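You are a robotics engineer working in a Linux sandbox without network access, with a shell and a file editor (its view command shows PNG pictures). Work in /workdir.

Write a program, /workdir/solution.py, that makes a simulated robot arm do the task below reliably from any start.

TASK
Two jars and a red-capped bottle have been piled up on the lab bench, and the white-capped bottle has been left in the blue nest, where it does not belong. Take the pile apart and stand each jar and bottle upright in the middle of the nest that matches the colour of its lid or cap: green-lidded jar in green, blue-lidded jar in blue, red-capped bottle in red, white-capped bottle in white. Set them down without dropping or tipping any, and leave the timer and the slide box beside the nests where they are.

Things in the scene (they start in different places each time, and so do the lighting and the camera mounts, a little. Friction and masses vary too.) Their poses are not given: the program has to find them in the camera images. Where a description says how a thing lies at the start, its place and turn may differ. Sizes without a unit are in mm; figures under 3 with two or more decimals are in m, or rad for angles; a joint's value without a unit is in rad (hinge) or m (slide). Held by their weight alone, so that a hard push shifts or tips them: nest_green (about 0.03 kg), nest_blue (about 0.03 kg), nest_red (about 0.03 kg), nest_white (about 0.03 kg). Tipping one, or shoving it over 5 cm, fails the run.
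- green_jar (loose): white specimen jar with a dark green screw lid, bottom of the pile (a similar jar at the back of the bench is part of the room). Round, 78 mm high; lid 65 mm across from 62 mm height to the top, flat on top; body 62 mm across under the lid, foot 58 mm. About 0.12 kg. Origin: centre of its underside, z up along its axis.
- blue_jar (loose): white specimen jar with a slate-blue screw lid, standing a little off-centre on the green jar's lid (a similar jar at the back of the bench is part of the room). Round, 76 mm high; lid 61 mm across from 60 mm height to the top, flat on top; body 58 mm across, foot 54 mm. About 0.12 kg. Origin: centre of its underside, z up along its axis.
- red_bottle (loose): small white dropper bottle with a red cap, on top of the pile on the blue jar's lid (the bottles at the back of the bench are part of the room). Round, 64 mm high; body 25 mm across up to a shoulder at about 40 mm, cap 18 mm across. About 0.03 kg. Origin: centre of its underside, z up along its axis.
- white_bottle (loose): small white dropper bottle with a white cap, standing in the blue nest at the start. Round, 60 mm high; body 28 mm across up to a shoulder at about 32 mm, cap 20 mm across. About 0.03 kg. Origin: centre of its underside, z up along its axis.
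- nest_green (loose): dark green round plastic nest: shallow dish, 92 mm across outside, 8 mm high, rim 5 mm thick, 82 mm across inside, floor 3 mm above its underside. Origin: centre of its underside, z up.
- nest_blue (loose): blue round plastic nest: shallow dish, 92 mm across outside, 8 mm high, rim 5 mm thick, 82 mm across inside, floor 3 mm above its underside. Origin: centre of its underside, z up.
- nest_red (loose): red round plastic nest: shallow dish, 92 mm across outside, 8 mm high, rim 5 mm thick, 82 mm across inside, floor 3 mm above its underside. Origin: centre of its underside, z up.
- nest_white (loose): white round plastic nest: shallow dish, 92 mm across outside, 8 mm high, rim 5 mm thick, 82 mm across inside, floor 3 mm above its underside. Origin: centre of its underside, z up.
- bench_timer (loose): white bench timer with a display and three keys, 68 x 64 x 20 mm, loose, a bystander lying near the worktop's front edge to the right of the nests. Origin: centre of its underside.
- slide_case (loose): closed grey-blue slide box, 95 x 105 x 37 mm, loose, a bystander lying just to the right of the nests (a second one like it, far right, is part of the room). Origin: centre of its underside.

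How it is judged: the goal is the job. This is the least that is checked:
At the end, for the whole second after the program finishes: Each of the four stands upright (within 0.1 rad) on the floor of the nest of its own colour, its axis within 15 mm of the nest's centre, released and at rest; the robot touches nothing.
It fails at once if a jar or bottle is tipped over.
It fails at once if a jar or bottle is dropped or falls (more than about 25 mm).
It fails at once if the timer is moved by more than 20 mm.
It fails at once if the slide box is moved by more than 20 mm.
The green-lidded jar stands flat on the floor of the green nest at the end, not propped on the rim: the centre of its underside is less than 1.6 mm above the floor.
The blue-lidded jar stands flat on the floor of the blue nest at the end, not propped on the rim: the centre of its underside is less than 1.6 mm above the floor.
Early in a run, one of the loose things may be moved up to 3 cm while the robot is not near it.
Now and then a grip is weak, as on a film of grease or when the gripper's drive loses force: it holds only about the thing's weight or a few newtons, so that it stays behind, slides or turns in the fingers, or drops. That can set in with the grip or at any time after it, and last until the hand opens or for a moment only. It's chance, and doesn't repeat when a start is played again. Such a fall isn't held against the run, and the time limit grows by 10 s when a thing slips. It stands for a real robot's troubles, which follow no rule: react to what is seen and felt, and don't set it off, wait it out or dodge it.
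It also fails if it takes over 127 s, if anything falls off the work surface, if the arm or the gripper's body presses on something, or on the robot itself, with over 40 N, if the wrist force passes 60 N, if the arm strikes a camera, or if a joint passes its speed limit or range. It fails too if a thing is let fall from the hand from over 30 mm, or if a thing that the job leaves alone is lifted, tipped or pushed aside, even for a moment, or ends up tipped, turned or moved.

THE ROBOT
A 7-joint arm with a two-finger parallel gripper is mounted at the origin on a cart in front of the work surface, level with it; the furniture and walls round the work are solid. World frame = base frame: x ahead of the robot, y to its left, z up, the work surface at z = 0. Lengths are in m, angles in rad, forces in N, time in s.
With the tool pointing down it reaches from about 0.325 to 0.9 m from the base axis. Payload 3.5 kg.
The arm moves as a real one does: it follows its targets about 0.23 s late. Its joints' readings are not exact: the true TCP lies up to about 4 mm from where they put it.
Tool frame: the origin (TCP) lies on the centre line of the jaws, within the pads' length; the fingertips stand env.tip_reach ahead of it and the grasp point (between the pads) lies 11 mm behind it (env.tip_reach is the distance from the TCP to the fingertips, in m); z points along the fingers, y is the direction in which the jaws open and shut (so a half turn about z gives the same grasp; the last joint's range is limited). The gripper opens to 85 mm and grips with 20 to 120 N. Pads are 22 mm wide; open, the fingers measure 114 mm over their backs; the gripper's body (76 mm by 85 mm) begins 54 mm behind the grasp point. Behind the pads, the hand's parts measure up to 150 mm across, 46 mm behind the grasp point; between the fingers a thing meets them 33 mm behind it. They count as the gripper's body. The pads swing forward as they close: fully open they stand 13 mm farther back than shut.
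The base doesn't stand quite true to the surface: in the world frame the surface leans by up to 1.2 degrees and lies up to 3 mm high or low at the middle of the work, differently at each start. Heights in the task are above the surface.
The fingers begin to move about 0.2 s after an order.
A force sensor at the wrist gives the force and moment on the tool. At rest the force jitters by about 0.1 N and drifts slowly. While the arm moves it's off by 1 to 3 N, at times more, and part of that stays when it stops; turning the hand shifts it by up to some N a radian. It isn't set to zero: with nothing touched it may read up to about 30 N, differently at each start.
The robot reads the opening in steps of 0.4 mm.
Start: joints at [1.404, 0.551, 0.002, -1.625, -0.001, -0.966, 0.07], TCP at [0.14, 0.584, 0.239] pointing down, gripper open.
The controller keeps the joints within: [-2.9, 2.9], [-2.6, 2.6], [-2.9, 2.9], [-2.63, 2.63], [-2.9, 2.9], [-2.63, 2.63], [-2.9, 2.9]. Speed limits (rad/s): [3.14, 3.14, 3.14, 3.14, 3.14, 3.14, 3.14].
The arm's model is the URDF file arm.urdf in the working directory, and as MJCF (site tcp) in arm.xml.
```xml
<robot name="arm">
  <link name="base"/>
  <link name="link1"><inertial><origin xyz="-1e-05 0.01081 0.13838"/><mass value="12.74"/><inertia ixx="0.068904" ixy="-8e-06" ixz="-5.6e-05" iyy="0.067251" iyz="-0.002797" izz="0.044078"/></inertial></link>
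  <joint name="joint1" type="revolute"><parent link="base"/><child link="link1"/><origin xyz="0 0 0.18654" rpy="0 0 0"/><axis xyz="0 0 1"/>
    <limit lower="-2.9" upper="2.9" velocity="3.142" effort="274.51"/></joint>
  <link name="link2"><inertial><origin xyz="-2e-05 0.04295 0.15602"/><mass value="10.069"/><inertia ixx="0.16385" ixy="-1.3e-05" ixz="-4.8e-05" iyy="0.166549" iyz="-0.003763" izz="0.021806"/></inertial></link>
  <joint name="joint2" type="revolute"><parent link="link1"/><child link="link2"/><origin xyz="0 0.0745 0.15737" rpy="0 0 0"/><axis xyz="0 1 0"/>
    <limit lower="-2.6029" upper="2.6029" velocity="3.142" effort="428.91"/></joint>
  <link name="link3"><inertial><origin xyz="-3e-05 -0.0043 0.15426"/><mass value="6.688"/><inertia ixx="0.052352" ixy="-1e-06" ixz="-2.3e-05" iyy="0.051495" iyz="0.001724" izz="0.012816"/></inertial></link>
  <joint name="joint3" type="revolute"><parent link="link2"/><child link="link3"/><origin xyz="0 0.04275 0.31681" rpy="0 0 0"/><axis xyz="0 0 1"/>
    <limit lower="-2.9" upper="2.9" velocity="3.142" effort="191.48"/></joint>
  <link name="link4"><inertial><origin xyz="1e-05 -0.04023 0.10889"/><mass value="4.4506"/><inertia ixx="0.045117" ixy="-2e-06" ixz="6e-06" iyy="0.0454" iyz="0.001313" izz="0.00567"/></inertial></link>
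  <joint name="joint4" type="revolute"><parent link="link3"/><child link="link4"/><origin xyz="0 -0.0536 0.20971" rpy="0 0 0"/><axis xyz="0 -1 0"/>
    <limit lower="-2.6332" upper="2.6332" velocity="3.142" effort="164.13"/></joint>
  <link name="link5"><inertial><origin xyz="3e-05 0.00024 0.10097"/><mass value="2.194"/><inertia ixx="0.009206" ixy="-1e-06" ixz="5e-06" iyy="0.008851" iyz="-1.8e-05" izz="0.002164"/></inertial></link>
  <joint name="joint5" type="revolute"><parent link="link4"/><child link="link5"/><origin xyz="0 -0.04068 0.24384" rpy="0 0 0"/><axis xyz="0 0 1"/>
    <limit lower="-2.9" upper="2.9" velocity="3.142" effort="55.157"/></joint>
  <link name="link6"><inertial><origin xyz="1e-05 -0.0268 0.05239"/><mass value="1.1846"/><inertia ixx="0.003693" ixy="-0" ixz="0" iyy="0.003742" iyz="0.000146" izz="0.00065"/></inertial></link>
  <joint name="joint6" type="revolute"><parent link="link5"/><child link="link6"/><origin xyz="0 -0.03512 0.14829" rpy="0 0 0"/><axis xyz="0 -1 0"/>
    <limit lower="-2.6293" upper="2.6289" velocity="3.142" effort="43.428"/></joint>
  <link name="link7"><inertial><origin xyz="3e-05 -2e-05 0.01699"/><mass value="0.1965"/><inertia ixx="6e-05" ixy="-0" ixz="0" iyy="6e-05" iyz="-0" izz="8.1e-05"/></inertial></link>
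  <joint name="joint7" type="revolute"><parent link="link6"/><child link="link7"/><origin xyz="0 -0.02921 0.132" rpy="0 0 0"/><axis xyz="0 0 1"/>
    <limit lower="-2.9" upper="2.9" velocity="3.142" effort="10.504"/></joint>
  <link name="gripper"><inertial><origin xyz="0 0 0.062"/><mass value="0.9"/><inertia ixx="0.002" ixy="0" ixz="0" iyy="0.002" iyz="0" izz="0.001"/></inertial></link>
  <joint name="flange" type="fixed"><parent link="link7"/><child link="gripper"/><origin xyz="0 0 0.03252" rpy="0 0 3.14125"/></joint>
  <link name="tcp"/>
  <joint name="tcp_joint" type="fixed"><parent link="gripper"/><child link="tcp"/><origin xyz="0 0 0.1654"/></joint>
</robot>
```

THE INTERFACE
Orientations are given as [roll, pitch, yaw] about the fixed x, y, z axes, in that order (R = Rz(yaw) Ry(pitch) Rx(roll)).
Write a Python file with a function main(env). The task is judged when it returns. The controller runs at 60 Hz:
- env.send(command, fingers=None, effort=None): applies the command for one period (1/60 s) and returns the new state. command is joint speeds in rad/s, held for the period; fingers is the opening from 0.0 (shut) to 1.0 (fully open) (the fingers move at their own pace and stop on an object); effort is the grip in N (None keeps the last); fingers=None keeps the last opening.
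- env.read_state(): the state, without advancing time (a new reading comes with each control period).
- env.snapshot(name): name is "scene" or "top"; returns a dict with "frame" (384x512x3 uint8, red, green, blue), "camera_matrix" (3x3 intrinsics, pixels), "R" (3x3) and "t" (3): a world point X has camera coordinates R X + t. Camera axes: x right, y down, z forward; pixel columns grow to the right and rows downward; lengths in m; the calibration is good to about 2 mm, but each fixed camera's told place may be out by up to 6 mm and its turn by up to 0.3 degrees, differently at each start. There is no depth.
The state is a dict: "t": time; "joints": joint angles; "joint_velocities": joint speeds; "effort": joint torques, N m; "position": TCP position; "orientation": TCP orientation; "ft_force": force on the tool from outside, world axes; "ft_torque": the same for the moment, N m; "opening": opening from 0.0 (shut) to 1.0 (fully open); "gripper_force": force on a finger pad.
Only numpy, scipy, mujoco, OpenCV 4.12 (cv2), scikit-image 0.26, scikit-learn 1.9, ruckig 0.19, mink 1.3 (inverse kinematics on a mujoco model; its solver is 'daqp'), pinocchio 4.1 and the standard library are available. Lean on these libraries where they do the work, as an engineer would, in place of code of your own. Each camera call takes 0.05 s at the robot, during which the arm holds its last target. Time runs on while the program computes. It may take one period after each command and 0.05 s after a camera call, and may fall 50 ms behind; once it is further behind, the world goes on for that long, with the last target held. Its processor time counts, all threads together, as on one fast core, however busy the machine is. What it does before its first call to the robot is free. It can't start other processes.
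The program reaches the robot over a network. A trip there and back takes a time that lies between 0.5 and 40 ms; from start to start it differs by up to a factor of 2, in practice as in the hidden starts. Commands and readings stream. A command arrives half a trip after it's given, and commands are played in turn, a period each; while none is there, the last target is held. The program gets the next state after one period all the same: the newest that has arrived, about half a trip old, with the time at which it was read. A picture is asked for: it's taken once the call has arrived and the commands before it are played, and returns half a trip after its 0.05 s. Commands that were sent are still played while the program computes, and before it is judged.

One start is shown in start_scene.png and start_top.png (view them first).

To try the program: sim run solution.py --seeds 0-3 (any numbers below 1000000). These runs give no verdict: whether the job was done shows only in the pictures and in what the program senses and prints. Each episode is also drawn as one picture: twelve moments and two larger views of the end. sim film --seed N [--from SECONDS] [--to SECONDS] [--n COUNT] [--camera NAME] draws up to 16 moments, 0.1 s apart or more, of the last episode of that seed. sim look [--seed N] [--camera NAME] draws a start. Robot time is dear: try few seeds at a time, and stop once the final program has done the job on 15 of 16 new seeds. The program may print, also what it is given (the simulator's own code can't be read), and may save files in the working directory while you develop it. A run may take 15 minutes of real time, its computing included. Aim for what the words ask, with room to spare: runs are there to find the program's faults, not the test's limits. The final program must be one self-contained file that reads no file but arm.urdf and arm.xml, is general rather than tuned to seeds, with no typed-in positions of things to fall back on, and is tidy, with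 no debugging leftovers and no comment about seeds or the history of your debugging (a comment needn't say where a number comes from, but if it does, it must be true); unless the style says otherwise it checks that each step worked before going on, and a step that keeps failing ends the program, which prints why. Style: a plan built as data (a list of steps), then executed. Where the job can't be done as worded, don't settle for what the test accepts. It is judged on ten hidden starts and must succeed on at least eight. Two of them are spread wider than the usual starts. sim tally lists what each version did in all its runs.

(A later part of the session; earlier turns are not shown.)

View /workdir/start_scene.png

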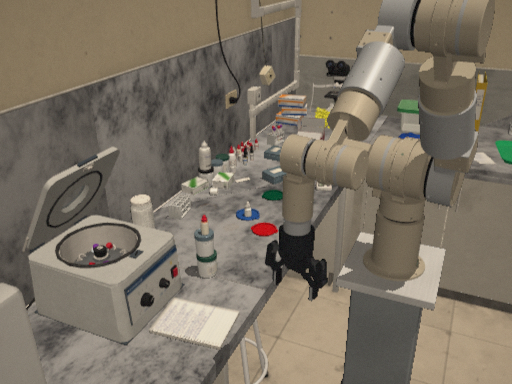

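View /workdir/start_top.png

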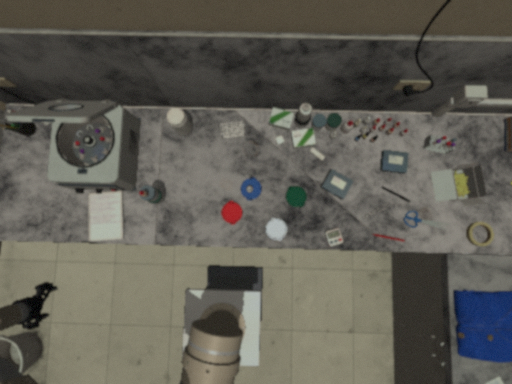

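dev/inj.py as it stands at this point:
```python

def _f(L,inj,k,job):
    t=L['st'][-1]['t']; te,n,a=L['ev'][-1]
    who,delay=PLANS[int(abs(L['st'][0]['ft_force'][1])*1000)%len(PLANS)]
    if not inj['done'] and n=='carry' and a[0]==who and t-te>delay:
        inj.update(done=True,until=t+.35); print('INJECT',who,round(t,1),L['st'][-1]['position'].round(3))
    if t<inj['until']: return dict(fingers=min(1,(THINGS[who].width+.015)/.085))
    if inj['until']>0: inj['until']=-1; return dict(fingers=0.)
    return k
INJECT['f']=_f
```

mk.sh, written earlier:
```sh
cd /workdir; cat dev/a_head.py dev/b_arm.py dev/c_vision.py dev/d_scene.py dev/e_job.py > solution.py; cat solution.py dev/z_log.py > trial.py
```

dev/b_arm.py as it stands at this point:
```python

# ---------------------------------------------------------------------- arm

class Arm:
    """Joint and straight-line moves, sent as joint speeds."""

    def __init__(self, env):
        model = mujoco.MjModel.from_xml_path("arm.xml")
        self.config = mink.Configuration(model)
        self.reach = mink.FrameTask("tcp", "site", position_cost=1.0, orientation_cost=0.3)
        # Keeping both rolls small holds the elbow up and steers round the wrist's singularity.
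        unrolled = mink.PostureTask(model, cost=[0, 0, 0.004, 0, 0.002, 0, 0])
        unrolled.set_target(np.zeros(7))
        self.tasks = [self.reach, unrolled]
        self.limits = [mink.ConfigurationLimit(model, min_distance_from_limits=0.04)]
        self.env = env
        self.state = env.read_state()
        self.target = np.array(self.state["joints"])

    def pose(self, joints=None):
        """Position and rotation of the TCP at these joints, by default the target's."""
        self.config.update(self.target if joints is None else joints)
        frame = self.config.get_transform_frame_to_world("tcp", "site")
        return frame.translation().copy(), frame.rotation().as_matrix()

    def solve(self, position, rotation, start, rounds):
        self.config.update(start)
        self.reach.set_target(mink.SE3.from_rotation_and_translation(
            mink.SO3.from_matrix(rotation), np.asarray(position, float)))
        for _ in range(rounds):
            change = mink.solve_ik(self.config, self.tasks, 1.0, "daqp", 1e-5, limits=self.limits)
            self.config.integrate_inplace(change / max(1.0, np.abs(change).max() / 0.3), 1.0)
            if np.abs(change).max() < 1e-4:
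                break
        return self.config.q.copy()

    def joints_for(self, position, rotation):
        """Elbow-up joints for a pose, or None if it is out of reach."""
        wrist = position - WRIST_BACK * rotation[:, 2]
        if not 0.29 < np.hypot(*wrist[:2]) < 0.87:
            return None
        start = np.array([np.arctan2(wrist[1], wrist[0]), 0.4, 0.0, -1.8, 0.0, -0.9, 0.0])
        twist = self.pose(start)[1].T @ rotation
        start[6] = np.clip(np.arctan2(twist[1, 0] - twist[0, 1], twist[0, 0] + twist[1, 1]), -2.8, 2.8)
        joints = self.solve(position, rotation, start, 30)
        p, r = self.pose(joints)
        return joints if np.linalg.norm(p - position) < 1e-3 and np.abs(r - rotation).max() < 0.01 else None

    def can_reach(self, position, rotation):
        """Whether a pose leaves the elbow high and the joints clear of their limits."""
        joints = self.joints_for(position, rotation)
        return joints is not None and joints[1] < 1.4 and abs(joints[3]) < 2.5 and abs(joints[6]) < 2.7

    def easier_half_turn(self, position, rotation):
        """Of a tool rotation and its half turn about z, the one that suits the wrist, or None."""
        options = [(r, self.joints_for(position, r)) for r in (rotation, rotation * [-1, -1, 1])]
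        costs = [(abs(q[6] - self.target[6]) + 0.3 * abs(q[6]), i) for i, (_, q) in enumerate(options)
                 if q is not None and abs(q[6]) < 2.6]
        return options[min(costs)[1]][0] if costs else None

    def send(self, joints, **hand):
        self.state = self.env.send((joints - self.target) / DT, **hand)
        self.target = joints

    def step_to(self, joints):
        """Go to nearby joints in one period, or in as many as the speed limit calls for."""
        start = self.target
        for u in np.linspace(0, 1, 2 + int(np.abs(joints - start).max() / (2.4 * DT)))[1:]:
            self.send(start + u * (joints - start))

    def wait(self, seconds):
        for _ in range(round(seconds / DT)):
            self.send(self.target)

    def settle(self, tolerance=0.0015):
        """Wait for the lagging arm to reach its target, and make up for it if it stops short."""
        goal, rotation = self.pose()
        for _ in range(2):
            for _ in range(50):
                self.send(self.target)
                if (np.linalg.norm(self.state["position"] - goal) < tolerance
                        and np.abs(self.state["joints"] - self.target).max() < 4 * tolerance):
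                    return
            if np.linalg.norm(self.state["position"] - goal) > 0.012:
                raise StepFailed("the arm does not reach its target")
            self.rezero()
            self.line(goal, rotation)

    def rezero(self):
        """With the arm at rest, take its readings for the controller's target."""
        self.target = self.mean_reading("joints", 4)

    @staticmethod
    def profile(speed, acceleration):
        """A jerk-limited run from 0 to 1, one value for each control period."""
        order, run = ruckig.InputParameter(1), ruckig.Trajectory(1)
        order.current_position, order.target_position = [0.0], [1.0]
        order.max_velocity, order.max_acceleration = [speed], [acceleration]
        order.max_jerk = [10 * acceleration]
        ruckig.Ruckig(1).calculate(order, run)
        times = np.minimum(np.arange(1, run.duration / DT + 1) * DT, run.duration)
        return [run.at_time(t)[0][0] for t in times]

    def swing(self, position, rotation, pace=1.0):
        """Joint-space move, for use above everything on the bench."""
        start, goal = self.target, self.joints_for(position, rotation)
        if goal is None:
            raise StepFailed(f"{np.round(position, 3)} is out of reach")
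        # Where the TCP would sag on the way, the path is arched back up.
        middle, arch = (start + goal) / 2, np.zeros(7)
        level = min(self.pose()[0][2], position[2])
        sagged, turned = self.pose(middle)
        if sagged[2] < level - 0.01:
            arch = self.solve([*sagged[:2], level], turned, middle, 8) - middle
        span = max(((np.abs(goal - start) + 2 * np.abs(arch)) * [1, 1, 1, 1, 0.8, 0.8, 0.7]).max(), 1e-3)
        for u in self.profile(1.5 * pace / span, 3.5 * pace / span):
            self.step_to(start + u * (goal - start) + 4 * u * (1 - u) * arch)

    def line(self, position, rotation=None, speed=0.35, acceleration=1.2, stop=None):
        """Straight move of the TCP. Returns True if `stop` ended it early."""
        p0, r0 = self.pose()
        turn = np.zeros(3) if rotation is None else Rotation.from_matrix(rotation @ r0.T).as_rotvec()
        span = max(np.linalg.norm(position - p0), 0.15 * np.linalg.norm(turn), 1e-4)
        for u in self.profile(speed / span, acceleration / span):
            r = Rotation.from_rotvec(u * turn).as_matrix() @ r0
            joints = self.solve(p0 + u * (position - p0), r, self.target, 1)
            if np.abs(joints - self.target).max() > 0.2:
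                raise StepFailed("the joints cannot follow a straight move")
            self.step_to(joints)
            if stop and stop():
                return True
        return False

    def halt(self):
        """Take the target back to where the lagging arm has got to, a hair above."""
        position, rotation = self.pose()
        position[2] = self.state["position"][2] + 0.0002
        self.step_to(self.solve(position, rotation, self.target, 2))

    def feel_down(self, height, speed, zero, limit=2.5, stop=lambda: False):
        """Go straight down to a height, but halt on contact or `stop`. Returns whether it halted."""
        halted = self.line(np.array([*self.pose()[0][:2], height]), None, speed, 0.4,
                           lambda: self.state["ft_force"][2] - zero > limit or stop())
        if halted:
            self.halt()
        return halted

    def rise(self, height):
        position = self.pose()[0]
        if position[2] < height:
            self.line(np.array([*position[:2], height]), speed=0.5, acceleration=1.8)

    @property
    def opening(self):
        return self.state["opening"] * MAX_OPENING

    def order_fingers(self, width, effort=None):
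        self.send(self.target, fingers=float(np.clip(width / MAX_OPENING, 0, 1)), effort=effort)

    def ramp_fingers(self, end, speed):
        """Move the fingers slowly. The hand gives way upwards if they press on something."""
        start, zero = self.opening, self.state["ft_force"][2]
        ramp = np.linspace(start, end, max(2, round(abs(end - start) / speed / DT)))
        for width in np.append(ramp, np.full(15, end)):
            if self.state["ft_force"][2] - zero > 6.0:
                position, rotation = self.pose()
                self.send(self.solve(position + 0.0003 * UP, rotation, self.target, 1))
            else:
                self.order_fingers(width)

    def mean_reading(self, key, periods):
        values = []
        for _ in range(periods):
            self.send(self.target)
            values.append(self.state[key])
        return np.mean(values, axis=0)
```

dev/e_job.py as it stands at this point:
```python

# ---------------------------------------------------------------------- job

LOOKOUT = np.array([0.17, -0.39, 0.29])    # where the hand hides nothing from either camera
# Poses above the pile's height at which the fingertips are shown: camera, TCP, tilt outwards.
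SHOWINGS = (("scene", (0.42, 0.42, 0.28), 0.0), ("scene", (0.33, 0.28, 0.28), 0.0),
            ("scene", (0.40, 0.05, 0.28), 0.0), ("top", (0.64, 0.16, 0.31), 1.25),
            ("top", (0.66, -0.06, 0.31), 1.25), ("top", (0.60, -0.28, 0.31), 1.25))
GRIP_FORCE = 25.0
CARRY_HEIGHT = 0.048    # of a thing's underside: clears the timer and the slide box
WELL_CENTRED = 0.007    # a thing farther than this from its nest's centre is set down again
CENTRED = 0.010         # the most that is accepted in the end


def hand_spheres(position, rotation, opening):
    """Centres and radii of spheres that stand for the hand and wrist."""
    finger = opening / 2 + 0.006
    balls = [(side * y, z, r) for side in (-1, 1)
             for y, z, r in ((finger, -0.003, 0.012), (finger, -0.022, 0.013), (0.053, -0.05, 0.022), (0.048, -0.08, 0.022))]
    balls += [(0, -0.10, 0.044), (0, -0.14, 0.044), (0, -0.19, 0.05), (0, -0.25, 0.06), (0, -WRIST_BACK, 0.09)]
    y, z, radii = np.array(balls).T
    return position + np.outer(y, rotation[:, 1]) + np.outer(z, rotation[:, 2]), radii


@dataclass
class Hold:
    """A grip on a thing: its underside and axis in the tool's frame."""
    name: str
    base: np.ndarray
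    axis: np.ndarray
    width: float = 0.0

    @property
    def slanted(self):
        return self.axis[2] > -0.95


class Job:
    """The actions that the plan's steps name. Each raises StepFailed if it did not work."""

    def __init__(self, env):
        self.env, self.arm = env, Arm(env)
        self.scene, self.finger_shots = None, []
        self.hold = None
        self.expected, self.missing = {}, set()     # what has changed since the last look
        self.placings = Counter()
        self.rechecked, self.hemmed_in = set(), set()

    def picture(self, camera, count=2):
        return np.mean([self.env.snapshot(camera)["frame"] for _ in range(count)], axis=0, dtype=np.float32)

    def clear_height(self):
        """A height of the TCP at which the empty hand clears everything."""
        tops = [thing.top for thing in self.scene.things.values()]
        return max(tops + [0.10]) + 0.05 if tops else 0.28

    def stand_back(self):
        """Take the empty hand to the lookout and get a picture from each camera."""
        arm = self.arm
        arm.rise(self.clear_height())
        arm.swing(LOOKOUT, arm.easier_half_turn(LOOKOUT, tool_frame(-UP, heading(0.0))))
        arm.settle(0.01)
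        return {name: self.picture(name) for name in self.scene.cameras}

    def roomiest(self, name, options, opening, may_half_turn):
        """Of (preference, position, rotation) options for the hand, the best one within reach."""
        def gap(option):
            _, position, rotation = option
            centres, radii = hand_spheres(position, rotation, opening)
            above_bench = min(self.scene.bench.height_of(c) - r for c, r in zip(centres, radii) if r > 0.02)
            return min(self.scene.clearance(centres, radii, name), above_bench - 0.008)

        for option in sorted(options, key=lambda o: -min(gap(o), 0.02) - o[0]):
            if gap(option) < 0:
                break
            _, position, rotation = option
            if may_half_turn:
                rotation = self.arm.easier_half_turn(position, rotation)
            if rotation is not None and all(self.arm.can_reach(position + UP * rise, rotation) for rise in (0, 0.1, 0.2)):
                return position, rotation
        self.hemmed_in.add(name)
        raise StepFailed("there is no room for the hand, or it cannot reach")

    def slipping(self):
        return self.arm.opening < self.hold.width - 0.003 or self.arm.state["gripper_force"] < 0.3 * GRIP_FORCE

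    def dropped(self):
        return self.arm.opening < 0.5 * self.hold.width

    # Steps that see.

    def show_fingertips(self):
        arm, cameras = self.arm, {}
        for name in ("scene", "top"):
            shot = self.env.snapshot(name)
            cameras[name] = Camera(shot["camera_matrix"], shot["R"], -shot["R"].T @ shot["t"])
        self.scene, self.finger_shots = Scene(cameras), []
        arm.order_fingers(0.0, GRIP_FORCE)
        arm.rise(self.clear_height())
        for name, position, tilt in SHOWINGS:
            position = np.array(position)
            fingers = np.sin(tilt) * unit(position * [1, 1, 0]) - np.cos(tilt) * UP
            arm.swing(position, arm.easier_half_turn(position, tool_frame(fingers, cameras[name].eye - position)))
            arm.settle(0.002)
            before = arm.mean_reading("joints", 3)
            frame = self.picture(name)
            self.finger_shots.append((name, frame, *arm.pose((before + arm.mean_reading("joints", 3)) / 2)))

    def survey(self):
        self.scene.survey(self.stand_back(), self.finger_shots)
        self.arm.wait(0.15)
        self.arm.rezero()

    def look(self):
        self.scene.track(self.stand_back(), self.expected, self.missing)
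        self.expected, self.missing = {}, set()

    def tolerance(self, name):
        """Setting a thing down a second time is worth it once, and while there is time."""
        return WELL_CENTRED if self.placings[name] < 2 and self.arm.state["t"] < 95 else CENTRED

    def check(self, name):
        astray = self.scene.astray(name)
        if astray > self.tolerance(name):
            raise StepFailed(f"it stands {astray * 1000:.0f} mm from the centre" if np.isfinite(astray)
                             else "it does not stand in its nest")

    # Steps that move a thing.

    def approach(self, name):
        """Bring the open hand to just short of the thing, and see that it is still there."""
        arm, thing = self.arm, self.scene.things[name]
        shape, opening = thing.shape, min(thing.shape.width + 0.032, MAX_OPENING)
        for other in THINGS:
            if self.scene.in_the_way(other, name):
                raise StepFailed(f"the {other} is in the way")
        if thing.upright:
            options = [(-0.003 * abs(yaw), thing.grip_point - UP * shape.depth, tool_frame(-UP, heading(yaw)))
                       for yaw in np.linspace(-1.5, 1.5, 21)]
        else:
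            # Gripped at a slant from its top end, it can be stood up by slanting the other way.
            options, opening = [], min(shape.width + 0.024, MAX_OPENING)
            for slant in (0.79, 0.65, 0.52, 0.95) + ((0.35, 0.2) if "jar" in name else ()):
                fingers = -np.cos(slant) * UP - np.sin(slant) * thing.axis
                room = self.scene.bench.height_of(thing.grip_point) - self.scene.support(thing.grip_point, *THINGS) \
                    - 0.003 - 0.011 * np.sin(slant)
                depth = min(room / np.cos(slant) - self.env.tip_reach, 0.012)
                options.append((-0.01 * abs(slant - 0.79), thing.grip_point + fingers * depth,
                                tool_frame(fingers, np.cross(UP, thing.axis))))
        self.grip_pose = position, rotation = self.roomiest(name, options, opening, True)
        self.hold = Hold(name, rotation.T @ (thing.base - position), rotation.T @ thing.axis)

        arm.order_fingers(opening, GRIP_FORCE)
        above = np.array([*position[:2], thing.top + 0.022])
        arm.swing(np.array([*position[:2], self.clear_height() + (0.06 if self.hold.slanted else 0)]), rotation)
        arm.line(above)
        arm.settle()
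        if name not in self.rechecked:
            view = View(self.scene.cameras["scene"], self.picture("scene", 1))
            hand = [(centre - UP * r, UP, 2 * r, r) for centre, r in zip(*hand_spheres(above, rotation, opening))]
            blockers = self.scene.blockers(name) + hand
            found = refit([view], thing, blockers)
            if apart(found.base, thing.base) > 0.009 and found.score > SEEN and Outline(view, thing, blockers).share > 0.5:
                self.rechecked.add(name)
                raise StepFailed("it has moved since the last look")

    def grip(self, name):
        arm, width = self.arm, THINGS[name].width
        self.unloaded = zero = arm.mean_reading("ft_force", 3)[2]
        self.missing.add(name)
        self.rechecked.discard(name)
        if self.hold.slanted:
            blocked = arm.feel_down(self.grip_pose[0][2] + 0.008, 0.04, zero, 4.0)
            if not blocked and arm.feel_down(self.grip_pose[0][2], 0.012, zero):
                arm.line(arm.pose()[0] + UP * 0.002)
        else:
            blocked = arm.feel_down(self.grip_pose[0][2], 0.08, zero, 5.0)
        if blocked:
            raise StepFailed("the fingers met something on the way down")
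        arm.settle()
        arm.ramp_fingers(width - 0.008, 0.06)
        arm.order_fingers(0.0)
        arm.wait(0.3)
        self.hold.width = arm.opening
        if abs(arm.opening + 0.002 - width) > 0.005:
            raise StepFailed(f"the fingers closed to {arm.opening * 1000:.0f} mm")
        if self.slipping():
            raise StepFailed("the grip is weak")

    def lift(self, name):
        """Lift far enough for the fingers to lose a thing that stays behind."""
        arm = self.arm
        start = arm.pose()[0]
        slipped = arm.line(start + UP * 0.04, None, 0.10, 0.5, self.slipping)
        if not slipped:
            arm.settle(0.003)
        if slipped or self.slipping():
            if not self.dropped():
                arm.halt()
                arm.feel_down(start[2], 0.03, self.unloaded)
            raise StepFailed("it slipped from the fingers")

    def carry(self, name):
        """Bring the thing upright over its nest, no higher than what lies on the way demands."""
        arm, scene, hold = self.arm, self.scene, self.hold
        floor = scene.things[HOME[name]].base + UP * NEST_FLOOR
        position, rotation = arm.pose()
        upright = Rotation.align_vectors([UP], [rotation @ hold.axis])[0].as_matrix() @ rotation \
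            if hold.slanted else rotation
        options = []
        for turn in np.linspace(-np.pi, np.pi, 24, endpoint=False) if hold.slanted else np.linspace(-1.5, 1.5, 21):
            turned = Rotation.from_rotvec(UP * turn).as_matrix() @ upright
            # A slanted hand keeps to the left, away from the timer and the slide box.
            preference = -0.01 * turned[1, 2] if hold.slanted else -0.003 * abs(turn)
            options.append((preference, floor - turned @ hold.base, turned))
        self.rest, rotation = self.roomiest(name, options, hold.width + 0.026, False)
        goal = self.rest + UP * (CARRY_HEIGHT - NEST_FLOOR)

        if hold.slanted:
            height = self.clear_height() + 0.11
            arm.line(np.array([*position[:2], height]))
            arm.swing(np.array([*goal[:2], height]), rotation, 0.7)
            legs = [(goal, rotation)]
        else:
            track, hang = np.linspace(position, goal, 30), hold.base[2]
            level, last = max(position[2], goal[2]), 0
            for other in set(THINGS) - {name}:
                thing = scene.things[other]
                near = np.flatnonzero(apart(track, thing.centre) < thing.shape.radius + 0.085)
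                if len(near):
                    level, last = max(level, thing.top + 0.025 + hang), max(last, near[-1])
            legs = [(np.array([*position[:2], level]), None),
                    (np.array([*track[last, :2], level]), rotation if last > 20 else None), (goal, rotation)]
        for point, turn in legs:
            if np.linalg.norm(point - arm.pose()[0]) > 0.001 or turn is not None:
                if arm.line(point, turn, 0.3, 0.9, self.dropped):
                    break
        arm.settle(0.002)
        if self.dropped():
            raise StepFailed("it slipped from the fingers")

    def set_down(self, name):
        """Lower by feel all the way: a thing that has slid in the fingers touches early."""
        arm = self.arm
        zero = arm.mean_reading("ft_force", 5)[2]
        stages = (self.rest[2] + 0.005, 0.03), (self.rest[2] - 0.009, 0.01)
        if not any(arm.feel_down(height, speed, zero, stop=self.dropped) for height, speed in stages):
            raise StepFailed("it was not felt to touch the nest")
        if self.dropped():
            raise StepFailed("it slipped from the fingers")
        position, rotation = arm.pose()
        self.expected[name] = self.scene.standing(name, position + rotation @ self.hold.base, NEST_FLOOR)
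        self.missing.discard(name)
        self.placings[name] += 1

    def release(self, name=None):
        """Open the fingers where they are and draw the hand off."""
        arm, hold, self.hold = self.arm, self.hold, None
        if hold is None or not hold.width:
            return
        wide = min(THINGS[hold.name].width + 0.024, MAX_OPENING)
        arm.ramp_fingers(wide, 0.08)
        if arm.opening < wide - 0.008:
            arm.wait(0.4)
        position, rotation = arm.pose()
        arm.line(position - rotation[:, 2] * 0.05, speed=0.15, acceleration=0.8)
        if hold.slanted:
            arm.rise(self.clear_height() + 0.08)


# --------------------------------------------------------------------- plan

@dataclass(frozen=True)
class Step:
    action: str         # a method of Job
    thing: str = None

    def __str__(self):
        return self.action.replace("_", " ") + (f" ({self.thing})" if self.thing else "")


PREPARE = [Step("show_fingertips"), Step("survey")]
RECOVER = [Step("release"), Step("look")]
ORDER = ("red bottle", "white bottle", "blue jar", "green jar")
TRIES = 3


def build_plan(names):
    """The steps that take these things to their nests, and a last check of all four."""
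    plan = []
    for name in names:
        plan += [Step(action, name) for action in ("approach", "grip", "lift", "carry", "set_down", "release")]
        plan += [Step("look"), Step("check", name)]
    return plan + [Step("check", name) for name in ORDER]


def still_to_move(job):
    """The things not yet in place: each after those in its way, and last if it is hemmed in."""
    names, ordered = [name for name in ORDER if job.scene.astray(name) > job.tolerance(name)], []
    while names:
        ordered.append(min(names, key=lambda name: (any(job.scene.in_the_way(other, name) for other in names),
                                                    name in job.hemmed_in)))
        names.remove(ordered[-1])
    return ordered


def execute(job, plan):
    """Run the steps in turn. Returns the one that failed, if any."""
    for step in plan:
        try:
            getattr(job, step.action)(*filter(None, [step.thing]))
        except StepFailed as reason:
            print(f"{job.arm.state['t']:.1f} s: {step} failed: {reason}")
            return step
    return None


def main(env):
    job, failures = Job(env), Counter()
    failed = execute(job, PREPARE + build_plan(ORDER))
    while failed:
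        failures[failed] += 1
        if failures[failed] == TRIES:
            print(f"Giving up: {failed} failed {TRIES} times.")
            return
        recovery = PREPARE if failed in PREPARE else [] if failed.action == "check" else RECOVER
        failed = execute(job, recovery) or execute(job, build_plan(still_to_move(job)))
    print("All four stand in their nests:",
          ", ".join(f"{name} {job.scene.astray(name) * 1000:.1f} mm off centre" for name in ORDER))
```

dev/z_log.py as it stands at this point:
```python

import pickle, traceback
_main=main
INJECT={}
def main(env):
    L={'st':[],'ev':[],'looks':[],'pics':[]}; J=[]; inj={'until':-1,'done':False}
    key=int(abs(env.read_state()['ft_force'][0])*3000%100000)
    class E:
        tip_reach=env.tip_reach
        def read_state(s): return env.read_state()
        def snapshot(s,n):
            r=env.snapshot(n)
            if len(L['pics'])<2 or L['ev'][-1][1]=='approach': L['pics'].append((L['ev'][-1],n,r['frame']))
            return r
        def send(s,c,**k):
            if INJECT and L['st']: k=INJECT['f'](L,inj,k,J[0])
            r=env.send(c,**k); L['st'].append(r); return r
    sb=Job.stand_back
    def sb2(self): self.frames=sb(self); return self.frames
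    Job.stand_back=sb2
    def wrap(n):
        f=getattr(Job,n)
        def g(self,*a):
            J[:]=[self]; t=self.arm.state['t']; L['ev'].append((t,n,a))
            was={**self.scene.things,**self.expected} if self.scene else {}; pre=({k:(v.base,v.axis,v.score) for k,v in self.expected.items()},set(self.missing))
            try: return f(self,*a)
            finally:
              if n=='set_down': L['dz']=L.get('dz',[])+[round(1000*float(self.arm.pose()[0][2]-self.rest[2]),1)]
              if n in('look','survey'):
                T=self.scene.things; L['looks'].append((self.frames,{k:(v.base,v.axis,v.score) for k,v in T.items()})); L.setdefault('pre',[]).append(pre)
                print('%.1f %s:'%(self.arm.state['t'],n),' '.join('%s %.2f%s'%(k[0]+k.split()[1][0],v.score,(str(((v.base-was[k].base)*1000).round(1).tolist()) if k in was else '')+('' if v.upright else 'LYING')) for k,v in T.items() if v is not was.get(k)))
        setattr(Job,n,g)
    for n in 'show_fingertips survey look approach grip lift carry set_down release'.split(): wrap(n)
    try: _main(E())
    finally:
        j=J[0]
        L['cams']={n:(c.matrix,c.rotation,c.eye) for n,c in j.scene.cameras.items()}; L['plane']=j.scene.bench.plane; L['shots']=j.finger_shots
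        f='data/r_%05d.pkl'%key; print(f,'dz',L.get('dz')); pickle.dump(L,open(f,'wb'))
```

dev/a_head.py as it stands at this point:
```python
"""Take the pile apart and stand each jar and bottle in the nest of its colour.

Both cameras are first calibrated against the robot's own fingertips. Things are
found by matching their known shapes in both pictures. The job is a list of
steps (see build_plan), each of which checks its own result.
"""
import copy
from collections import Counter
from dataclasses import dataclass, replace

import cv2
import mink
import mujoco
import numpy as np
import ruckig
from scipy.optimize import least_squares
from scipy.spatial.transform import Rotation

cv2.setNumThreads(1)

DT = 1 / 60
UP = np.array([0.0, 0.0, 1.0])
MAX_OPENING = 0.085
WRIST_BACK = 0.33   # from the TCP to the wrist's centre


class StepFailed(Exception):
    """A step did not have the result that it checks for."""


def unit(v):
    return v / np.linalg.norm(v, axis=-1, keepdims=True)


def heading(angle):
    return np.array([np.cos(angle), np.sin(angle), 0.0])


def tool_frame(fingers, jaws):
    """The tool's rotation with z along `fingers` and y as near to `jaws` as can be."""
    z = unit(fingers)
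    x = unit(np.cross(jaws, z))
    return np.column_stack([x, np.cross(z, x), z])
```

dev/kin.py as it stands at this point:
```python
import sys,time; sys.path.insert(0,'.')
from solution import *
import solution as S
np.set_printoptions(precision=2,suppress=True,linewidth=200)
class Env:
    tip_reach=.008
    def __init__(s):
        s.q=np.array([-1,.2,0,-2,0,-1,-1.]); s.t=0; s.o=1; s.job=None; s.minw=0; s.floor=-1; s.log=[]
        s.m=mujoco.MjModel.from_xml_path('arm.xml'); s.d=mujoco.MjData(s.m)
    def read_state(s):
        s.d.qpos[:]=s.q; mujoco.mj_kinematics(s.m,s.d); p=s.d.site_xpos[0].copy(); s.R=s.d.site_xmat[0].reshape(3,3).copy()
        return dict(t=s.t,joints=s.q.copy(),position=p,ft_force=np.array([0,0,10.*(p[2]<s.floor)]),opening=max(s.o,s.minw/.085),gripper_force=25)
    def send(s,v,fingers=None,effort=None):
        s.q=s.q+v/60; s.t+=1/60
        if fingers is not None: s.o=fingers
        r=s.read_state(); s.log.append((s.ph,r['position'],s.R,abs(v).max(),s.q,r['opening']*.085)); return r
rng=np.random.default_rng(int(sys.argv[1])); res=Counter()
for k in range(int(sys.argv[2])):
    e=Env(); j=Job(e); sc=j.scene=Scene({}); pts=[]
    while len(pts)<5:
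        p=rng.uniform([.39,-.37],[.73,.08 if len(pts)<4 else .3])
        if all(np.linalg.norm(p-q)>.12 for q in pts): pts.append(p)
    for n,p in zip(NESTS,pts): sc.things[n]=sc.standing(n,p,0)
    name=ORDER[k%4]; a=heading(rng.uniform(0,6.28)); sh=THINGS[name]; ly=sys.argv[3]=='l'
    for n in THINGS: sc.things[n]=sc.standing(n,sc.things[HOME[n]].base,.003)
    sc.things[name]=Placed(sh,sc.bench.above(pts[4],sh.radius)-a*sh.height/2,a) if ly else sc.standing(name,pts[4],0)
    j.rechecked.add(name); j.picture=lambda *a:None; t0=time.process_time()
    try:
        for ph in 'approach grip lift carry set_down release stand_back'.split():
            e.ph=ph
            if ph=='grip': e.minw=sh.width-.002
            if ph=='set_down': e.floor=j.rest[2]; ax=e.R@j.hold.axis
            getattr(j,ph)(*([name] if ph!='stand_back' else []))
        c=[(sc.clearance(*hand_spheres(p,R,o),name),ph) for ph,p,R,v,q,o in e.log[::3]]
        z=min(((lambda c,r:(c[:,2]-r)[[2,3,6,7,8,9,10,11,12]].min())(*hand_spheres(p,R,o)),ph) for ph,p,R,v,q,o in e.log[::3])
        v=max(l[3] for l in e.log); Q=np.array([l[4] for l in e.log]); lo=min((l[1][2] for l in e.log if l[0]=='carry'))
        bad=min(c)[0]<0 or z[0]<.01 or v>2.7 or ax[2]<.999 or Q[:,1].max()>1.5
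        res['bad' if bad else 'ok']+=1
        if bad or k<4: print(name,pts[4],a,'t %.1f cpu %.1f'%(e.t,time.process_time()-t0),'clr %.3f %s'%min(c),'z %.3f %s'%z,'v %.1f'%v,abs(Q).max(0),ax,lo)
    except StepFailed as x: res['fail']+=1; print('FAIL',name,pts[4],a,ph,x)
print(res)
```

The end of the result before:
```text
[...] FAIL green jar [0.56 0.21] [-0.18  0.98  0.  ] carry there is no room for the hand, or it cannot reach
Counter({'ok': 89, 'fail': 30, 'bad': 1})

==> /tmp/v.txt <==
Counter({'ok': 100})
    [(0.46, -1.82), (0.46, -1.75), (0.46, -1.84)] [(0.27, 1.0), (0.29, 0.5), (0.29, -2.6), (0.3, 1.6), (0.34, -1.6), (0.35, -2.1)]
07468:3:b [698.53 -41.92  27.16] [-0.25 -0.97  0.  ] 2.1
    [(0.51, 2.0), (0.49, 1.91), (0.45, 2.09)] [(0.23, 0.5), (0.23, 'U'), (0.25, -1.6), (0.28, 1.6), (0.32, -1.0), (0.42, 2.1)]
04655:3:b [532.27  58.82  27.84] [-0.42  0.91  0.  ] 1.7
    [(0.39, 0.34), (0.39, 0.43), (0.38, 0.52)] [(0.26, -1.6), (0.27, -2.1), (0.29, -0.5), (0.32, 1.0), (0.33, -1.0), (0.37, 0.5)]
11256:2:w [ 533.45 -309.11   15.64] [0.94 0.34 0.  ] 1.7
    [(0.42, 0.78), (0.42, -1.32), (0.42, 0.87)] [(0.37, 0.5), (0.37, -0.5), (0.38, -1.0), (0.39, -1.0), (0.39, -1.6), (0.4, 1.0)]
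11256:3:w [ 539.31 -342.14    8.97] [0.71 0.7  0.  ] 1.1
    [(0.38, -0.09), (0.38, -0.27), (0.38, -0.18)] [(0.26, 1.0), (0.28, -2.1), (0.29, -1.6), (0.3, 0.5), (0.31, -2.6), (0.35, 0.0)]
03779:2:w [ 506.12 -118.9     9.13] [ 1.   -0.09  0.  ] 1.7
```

```bash
cd /workdir; python3 - <<'E'
def rep(a,b):
    global s
    assert a in s,a
    s=s.replace(a,b)
p='dev/b_arm.py'; s=open(p).read()
rep(s[s.index("        # Keeping both rolls"):s.index("        self.limits")],'''        self.posture = mink.PostureTask(model, cost=0.0)
        self.posture.set_target(np.zeros(7))
''')
rep('''            change = mink.solve_ik(self.config, self.tasks, 1.0, "daqp", 1e-5, limits=self.limits)
''','''            # The elbow stays up, except where it must roll to spare a nearly straight wrist a flip.
            self.posture.set_cost([0, 0, 0.003, 0, 0.003 / (1 + (self.config.q[5] / 0.9) ** 2), 0, 0])
            change = mink.solve_ik(self.config, [self.reach, self.posture], 1.0, "daqp", 1e-5, limits=self.limits)
''')
rep(s[s.index("    def can_reach"):s.index("    def send(")],'''    def can_descend_to(self, position, rotation):
        """Whether the way straight down to a pose is smooth, the elbow high and the joints off their limits."""
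        joints = self.joints_for(position + 0.24 * UP, rotation)
        for height in np.linspace(0.21, 0.0, 8) if joints is not None else ():
            last, joints = joints, self.solve(position + height * UP, rotation, joints, 3)
            if np.abs(joints - last).max() > 0.3 or np.any(np.abs(joints) > [2.7, 1.45, 2.7, 2.52, 2.7, 2.4, 2.75]):
                return False
        return joints is not None

    def half_turns(self, position, rotation):
        """A tool rotation and its half turn about z, the one that suits the wrist better first."""
        def cost(option):
            joints = self.joints_for(position, option)
            return np.inf if joints is None else abs(joints[6] - self.target[6]) + 0.3 * abs(joints[6])

        return sorted((rotation, rotation * [-1, -1, 1]), key=cost)

''')
open(p,'w').write(s)
p='dev/e_job.py'; s=open(p).read()
rep("arm.easier_half_turn(LOOKOUT, tool_frame(-UP, heading(0.0)))","arm.half_turns(LOOKOUT, tool_frame(-UP, heading(0.0)))[0]")
rep("arm.easier_half_turn(position, tool_frame(fingers, cameras[name].eye - position))","arm.half_turns(position, tool_frame(fingers, cameras[name].eye - position))[0]")
rep(s[s.index("@dataclass\nclass Hold"):s.index("class Job")],'''@dataclass
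class Hold:
    """How a thing is to be moved: the hand's (position, rotation) where it grips and where it lets go."""
    name: str
    pick: tuple
    place: tuple
    opening: float      # of the fingers on the way to it
    slanted: bool       # it lies on its side, and is gripped at a slant
    width: float = 0.0  # of the fingers once they have closed on it


''')
rep(s[s.index("    def roomiest"):s.index("    def slipping")],'''    def by_room(self, name, options, opening):
        """Of (preference, position, rotation) options, the poses that leave the hand room, best first."""
        rated = []
        for preference, position, rotation in options:
            centres, radii = hand_spheres(position, rotation, opening)
            over_bench = min(self.scene.bench.height_of(c) - r for c, r in zip(centres, radii) if r > 0.02)
            gap = min(self.scene.clearance(centres, radii, name), over_bench - 0.008, 0.02)
            if gap > 0:
                rated.append((gap + preference, position, rotation))
        return [option[1:] for option in sorted(rated, key=lambda option: -option[0])]

    def pick_options(self, thing):
        if thing.upright:
            return [(-0.003 * abs(yaw), thing.grip_point - UP * thing.shape.depth, tool_frame(-UP, heading(yaw)))
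                    for yaw in np.linspace(-1.5, 1.5, 21)]
        # Gripped at a slant from its top end, it can be stood up by slanting the other way.
        height = self.scene.bench.height_of(thing.grip_point) - self.scene.support(thing.grip_point, *THINGS)
        options = []
        for slant in (0.2, 0.35, 0.52, 0.65, 0.79, 0.95):
            fingers = -np.cos(slant) * UP - np.sin(slant) * thing.axis
            # As deep as leaves the pads' lowest corner 3 mm above the ground.
            depth = min((height - 0.003 - PAD_WIDTH / 2 * np.sin(slant)) / np.cos(slant) - self.env.tip_reach, 0.012)
            options.append((-0.01 * abs(slant - 0.79), thing.grip_point + fingers * depth,
                            tool_frame(fingers, np.cross(UP, thing.axis))))
        return options

    def place_options(self, thing, nest, position, rotation):
        """Poses of the hand that stand a thing, gripped from this pose, in the middle of a nest."""
        righting = Rotation.identity() if thing.upright else Rotation.align_vectors([UP], [thing.axis])[0]
        options = []
        for angle in np.linspace(-1.5, 1.5, 21) if thing.upright else np.linspace(-np.pi, np.pi, 24, endpoint=False):
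            turn = (Rotation.from_rotvec(UP * angle) * righting).as_matrix()
            turned = turn @ rotation
            # A slanted hand keeps to the left, away from the timer and the slide box.
            preference = -0.003 * abs(angle) if thing.upright else -0.01 * turned[1, 2]
            options.append((preference, nest.base + UP * NEST_FLOOR + turn @ (position - thing.base), turned))
        return options

    def choose_hold(self, name):
        thing, nest = self.scene.things[name], self.scene.things[HOME[name]]
        opening = min(thing.shape.width + (0.032 if thing.upright else 0.024), MAX_OPENING)
        for position, either in self.by_room(name, self.pick_options(thing), opening):
            for rotation in self.arm.half_turns(position, either):
                if self.arm.can_descend_to(position, rotation):
                    for place in self.by_room(name, self.place_options(thing, nest, position, rotation), opening):
                        if self.arm.can_descend_to(*place):
                            return Hold(name, (position, rotation), place, opening, not thing.upright)
        self.hemmed_in.add(name)
        raise StepFailed("there is no room for the hand, or it cannot reach")

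''')
rep(s[s.index("        shape, opening = thing.shape, min("):s.index("        above = np.array(")],'''        for other in THINGS:
            if self.scene.in_the_way(other, name):
                raise StepFailed(f"the {other} is in the way")
        self.hold = self.choose_hold(name)
        (position, rotation), opening = self.hold.pick, self.hold.opening
        arm.order_fingers(opening, GRIP_FORCE)
''')
s=s.replace("self.grip_pose[0][2]","height")
rep("        arm, width = self.arm, THINGS[name].width\n","        arm, width, height = self.arm, THINGS[name].width, self.hold.pick[0][2]\n")
rep(s[s.index("        start = arm.pose()[0]\n        slipped"):s.index("    def carry")],'''        slipped = arm.line(arm.pose()[0] + UP * 0.04, None, 0.10, 0.5, self.slipping)
        if not slipped:
            arm.settle(0.003)
        if slipped or self.slipping():
            raise StepFailed("it slips in the fingers")

''')
rep(s[s.index("        floor = scene.things[HOME"):s.index("        if hold.slanted:\n            height = self.clear")],'''        position, (rest, rotation) = arm.pose()[0], hold.place
        goal = rest + UP * (CARRY_HEIGHT - NEST_FLOOR)
''')
rep("track, hang = np.linspace(position, goal, 30), hold.base[2]","track, hang = np.linspace(position, goal, 30), scene.bench.height_of(rest)")
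rep("        arm = self.arm\n        zero = arm.mean_reading(\"ft_force\", 5)[2]\n","        arm, rest = self.arm, self.hold.place[0]\n        zero = arm.mean_reading(\"ft_force\", 5)[2]\n")
s=s.replace("self.rest[2]","rest[2]")
rep('''        position, rotation = arm.pose()
        self.expected[name] = self.scene.standing(name, position + rotation @ self.hold.base, NEST_FLOOR)
''','''        self.expected[name] = self.scene.standing(name, self.scene.things[HOME[name]].base, NEST_FLOOR)
''')
rep('''    def release(''','''    def put_down(self):
        """After a failure, lower whatever is still in the hand onto what is under it."""
        arm, hold = self.arm, self.hold
        if hold is None or not hold.width or self.dropped():
            return
        position = arm.pose()[0]
        lowest = hold.pick[0][2] if apart(position, hold.pick[0]) < 0.01 else hold.place[0][2] - 0.006
        if position[2] > lowest + 0.003:
            arm.halt()
            arm.feel_down(lowest, 0.03, self.unloaded, stop=self.dropped)

    def release(''')
rep('RECOVER = [Step("release")','RECOVER = [Step("put_down"), Step("release")')
rep("        self.hold = None\n        self.expected","        self.hold = None\n        self.unloaded = 0.0     # vertical force read with the hand empty\n        self.expected")
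open(p,'w').write(s)
p='dev/a_head.py'; s=open(p).read(); rep("WRIST_BACK","PAD_WIDTH = 0.022\nWRIST_BACK"); open(p,'w').write(s)
p='dev/kin.py'; s=open(p).read()
rep("e.floor=j.rest[2]; ax=e.R@j.hold.axis","e.floor=j.hold.place[0][2]; ax=e.R@j.hold.pick[1].T@sc.things[name].axis"); open(p,'w').write(s)
p='dev/z_log.py'; s=open(p).read(); rep("self.rest[2]","self.hold.place[0][2]"); open(p,'w').write(s)
E
sh mk.sh; export OMP_NUM_THREADS=1; python3 dev/kin.py 0 120 l | tail -n +5 & python3 dev/kin.py 2 120 l > /tmp/u.txt & python3 dev/kin.py 3 100 u >/tmp/v.txt; wait; cat /tmp/u.txt /tmp/v.txt
```

```text
blue jar [0.49 0.14] [-0.9  -0.43  0.  ] t 16.6 cpu 0.7 clr 0.013 release z 0.041 grip v 1.7 [1.06 1.62 0.99 2.5  0.54 1.   1.29] [ 0. -0.  1.] 0.06009513788881801
red bottle [0.69 0.27] [0.98 0.21 0.  ] t 15.7 cpu 0.6 clr -0.001 release z 0.023 set_down v 2.0 [1.06 1.32 0.13 2.01 1.23 1.83 2.72] [ 0. -0.  1.] 0.05429611703417636
FAIL white bottle [0.51 0.27] [0.52 0.86 0.  ] approach there is no room for the hand, or it cannot reach
FAIL white bottle [ 0.64 -0.14] [ 0.87 -0.49  0.  ] approach there is no room for the hand, or it cannot reach
green jar [ 0.72 -0.37] [0.88 0.47 0.  ] t 16.8 cpu 0.6 clr -0.005 release z 0.046 set_down v 2.0 [1.06 1.39 0.06 2.01 1.13 1.7  2.65] [ 0. -0.  1.] 0.060748475478797054
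blue jar [0.46 0.24] [0.74 0.67 0.  ] t 16.5 cpu 0.8 clr -0.002 release z 0.044 grip v 2.1 [1.06 1.28 0.05 2.01 0.89 1.68 2.72] [ 0. -0.  1.] 0.059236795815982235
green jar [ 0.69 -0.31] [ 0.98 -0.2   0.  ] t 16.4 cpu 0.9 clr -0.006 release z 0.046 release v 2.1 [1.06 1.34 0.07 2.01 1.19 1.72 2.74] [ 0. -0.  1.] 0.06074846044710869
FAIL white bottle [0.64 0.27] [0.94 0.33 0.  ] approach there is no room for the hand, or it cannot reach
Counter({'ok': 112, 'bad': 5, 'fail': 3})
red bottle [0.69 0.15] [-0.41  0.91  0.  ] t 16.7 cpu 0.6 clr 0.030 release z 0.036 set_down v 2.1 [1.06 1.25 0.29 2.01 0.71 1.67 2.72] [ 0. -0.  1.] 0.055419569268521096
white bottle [0.59 0.21] [-0.92  0.38  0.  ] t 17.9 cpu 0.6 clr 0.075 release z 0.030 grip v 2.1 [1.27 1.42 0.9  2.03 0.87 1.1  2.65] [ 0. -0.  1.] 0.056445691397429124
blue jar [0.4  0.19] [0.81 0.58 0.  ] t 16.3 cpu 0.6 clr 0.024 release z 0.039 grip v 2.4 [1.06 1.41 0.8  2.01 1.22 1.6  2.63] [-0.  0.  1.] 0.06095625447929015
green jar [0.49 0.25] [ 0.21 -0.98  0.  ] t 15.6 cpu 0.7 clr 0.045 lift z 0.037 grip v 2.1 [1.06 1.19 0.6  2.01 0.95 1.27 2.59] [-0. -0.  1.] 0.06406731038784413
FAIL white bottle [0.64 0.28] [-0.11  0.99  0.  ] approach there is no room for the hand, or it cannot reach
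FAIL white bottle [ 0.71 -0.03] [0.91 0.41 0.  ] approach there is no room for the hand, or it cannot reach
FAIL green jar [ 0.53 -0.3 ] [0.61 0.8  0.  ] release the joints cannot follow a straight move
FAIL white bottle [0.69 0.05] [0.91 0.42 0.  ] approach there is no room for the hand, or it cannot reach
FAIL green jar [0.59 0.29] [-0.23  0.97  0.  ] approach there is no room for the hand, or it cannot reach
red bottle [0.66 0.29] [1.   0.02 0.  ] t 15.6 cpu 0.7 clr -0.001 release z 0.023 set_down v 1.5 [1.06 1.32 0.04 2.01 0.92 1.85 2.63] [0. 0. 1.] 0.054296121969519134
Counter({'ok': 114, 'fail': 5, 'bad': 1})
red bottle [0.54 0.02] [-0.08 -1.    0.  ] t 12.5 cpu 0.6 clr 0.033 release z 0.054 grip v 1.5 [1.06 0.87 0.   2.01 0.   1.   2.63] [-0.  0.  1.] 0.06600694393642564
white bottle [ 0.65 -0.35] [-0.27 -0.96  0.  ] t 13.1 cpu 0.6 clr 0.048 carry z 0.050 grip v 1.9 [1.06 1.03 0.01 2.03 0.01 1.03 2.63] [ 0. -0.  1.] 0.062006944042051204
blue jar [0.62 0.18] [-0.9   0.44  0.  ] t 11.3 cpu 0.4 clr 0.121 stand_back z 0.078 grip v 1.5 [1.06 0.86 0.   2.01 0.   1.   2.63] [-0.  0.  1.] 0.09000694409076918
green jar [0.58 0.25] [0.27 0.96 0.  ] t 11.5 cpu 0.5 clr 0.094 grip z 0.080 grip v 1.5 [1.06 0.86 0.   2.01 0.   1.   2.63] [-0.  0.  1.] 0.09200694407337065
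Counter({'ok': 100})
```

```bash
cd /workdir; python3 - <<'E'
def rep(a,b):
    global s
    assert a in s,a
    s=s.replace(a,b)
p='dev/b_arm.py'; s=open(p).read()
rep(s[s.index("    def can_descend_to"):s.index("    def half_turns")],'''    def descent_to(self, position, rotation):
        """The joints after going straight down to a pose.

        None unless the way is smooth, the elbow high and the joints off their limits.
        """
        joints = self.joints_for(position + 0.24 * UP, rotation)
        if joints is None:
            return None
        for height in np.linspace(0.21, 0.0, 8):
            last, joints = joints, self.solve(position + height * UP, rotation, joints, 3)
            if np.abs(joints - last).max() > 0.3 or np.any(np.abs(joints) > [2.7, 1.45, 2.7, 2.52, 2.7, 2.4, 2.75]):
                return None
        return joints

''')
open(p,'w').write(s)
p='dev/e_job.py'; s=open(p).read()
rep(s[s.index("                if self.arm.can_descend_to(position"):s.index("        self.hemmed_in.add")],'''                start = self.arm.descent_to(position, rotation)
                if start is None:
                    continue
                for place in self.by_room(name, self.place_options(thing, nest, position, rotation), opening):
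                    end = self.arm.descent_to(*place)
                    # An upright thing goes in a straight line, on which the last joint cannot unwind.
                    if end is not None and not (thing.upright and abs(end[6] - start[6]) > 3.0):
                        return Hold(name, (position, rotation), place, opening, not thing.upright)
''')
rep("tool_frame(-UP, heading(0.0)))[0]","tool_frame(-UP, heading(-0.6)))[0]")
open(p,'w').write(s)
E
sh mk.sh; OMP_NUM_THREADS=1 python3 dev/kin.py 3 40 u | tail -2
r(){ (cat trial.py dev/inj.py; echo "PLANS=[$1]") > inj.py; sim run inj.py --seeds $2 | grep -v drawn; }
r "('blue jar',1.0)" 13; r "('white bottle',0.7)" 15-16; r "('green jar',0.7)" 17-18
```

```text
green jar [0.58 0.25] [0.27 0.96 0.  ] t 11.5 cpu 0.5 clr 0.094 grip z 0.080 grip v 1.5 [1.06 0.86 0.   2.01 0.   1.   2.03] [-0.  0.  1.] 0.09200694407337065
Counter({'ok': 40})
seed 13: ran (98.68 s, 1.64 s of it while the program computed)
  peaks (forces smoothed over 0.04 s; joint_speed as a share of its limit): {'wrist_N': 7.78, 'joint_speed': 0.57}
  printed:
    13.8 survey: rb 0.49 bj 0.58 gj 0.58 gn 0.67 bn 0.67 rn 0.75 wn 0.67 wb 0.65
    27.9 look: rb 0.65[0.7, -3.0, 0.0]
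    41.8 look: wb 0.53[-1.1, 1.8, 0.0]
    INJECT blue jar 48.5 [0.623 0.116 0.167]
    49.5 s: carry (blue jar) failed: it slipped from the fingers
    53.4 look: bj 0.31[-42.3, -90.3, -44.8]LYING gj 0.61[-3.0, 4.4, 0.0]
    53.4 s: approach (blue jar) failed: there is no room for the hand, or it cannot reach
    54.3 look: 
    68.4 look: gj 0.56[0.7, -0.7, 0.0]
    75.4 s: grip (blue jar) failed: the fingers closed to 51 mm
    79.5 look: bj 0.31[-0.0, -1.6, 0.1]LYING
    86.4 s: grip (blue jar) failed: the fingers closed to 51 mm
    90.4 look: bj 0.31[2.3, 2.1, 0.0]LYING
    97.2 s: grip (blue jar) failed: the fingers closed to 49 mm
    Giving up: grip (blue jar) failed 3 times.
    data/r_04655.pkl dz [1.4, 0.3, -0.1]
1 run
seed 15: ran (89.03 s, 1.02 s of it while the program computed)
  peaks (forces smoothed over 0.04 s; joint_speed as a share of its limit): {'wrist_N': 15.09, 'joint_speed': 0.57}
  printed:
    13.6 survey: rb 0.50 bj 0.58 gj 0.58 gn 0.57 bn 0.66 rn 0.69 wn 0.54 wb 0.71
    27.6 look: rb 0.59[-0.7, 2.1, 0.0]
    INJECT white bottle 34.4 [ 0.485 -0.051  0.107]
    35.5 s: carry (white bottle) failed: it slipped from the fingers
    38.8 look: wb 0.38[91.4, -36.4, 6.2]LYING
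    41.8 s: approach (white bottle) failed: it has moved since the last look
    43.7 look: 
    61.1 look: wn 0.44[0.7, 8.8, 0.0] wb 0.43[1.6, 2.6, 0.0]
    74.2 look: bj 0.73[1.4, 0.0, 0.0]
    87.4 look: gj 0.59[-2.1, 3.7, 0.0]
    All four stand in their nests: red bottle 2.2 mm off centre, white bottle 6.2 mm off centre, blue jar 1.4 mm off centre, green jar 4.3 mm off centre
    data/r_03779.pkl dz [1.4, -5.2, 1.4, -0.4]
seed 16: ran (89.84 s, 1.18 s of it while the program computed)
  peaks (forces smoothed over 0.04 s; joint_speed as a share of its limit): {'wrist_N': 13.54, 'joint_speed': 0.58}
  printed:
    13.6 survey: rb 0.58 bj 0.65 gj 0.58 gn 0.71 bn 0.72 rn 0.81 wn 0.49 wb 0.69
    27.3 look: rb 0.63[0.7, -2.3, 0.0]
    32.5 s: grip (white bottle) failed: the grip is weak
    35.5 look: wb 0.68[-0.3, -0.6, 0.0]
    INJECT white bottle 42.2 [ 0.589 -0.193  0.068]
    43.2 s: carry (white bottle) failed: it slipped from the fingers
    46.7 look: wb 0.42[60.4, 94.2, -2.6]
    60.1 look: wb 0.52[-0.2, 0.2, 0.0]
    73.8 look: bj 0.70[0.0, -1.6, 0.0]
    88.1 look: gj 0.68[0.7, -3.0, 0.0]
    All four stand in their nests: red bottle 2.4 mm off centre, white bottle 0.3 mm off centre, blue jar 1.6 mm off centre, green jar 3.1 mm off centre
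    data/r_10092.pkl dz [3.7, -0.2, 3.0, 4.4]
2 run
seed 17: ran (97.1 s, 1.71 s of it while the program computed)
  peaks (forces smoothed over 0.04 s; joint_speed as a share of its limit): {'wrist_N': 15.57, 'joint_speed': 0.58}
  printed:
    13.6 survey: rb 0.55 bj 0.58 gj 0.56 gn 0.68 bn 0.65 rn 0.74 wn 0.58 wb 0.70
    27.3 look: rb 0.63[0.0, -1.4, 0.0]
    38.7 s: set down (white bottle) failed: it was not felt to touch the nest
    42.0 look: wb 0.59[188.9, 383.2, 7.4]
    56.4 look: bj 0.69[0.0, 0.0, 0.0]
    INJECT green jar 62.8 [0.584 0.174 0.138]
    64.3 s: carry (green jar) failed: it slipped from the fingers
    67.6 look: gj 0.48[14.0, -50.0, 28.3]LYING
    84.1 look: gj 0.59[3.7, 8.8, 0.0]
    84.1 s: check (green jar) failed: it stands 10 mm from the centre
    95.3 look: gj 0.58[0.7, -0.7, 0.0]
    All four stand in their nests: red bottle 1.4 mm off centre, white bottle 3.7 mm off centre, blue jar 0.0 mm off centre, green jar 1.0 mm off centre
    data/r_22624.pkl dz [1.6, -9.0, 1.7, 8.7, 0.5]
seed 18: ran (95.86 s, 1.54 s of it while the program computed)
  peaks (forces smoothed over 0.04 s; joint_speed as a share of its limit): {'wrist_N': 12.54, 'joint_speed': 0.57}
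  printed:
    12.6 survey: rb 0.50 bj 0.54 gj 0.47 gn 0.60 bn 0.65 rn 0.76 wn 0.61 wb 0.69
    26.4 look: rb 0.58[-0.7, -0.9, 0.0]
    39.9 look: wb 0.58[-0.9, 0.0, -0.0]
    53.7 look: bj 0.64[-0.7, -1.4, 0.0]
    INJECT green jar 60.2 [0.47  0.175 0.097]
    61.5 s: carry (green jar) failed: it slipped from the fingers
    64.9 look: gj 0.39[-47.4, -73.4, 34.3]LYING
    72.2 s: grip (green jar) failed: the fingers closed to 53 mm
    76.3 look: gj 0.39[3.7, -0.1, 0.1]LYING
    83.4 s: grip (green jar) failed: the fingers closed to 53 mm
    87.5 look: gj 0.39[3.7, 0.7, 0.0]LYING
    94.4 s: grip (green jar) failed: the fingers closed to 52 mm
    Giving up: grip (green jar) failed 3 times.
    data/r_09684.pkl dz [2.5, -0.8, 0.8]
2 run
```

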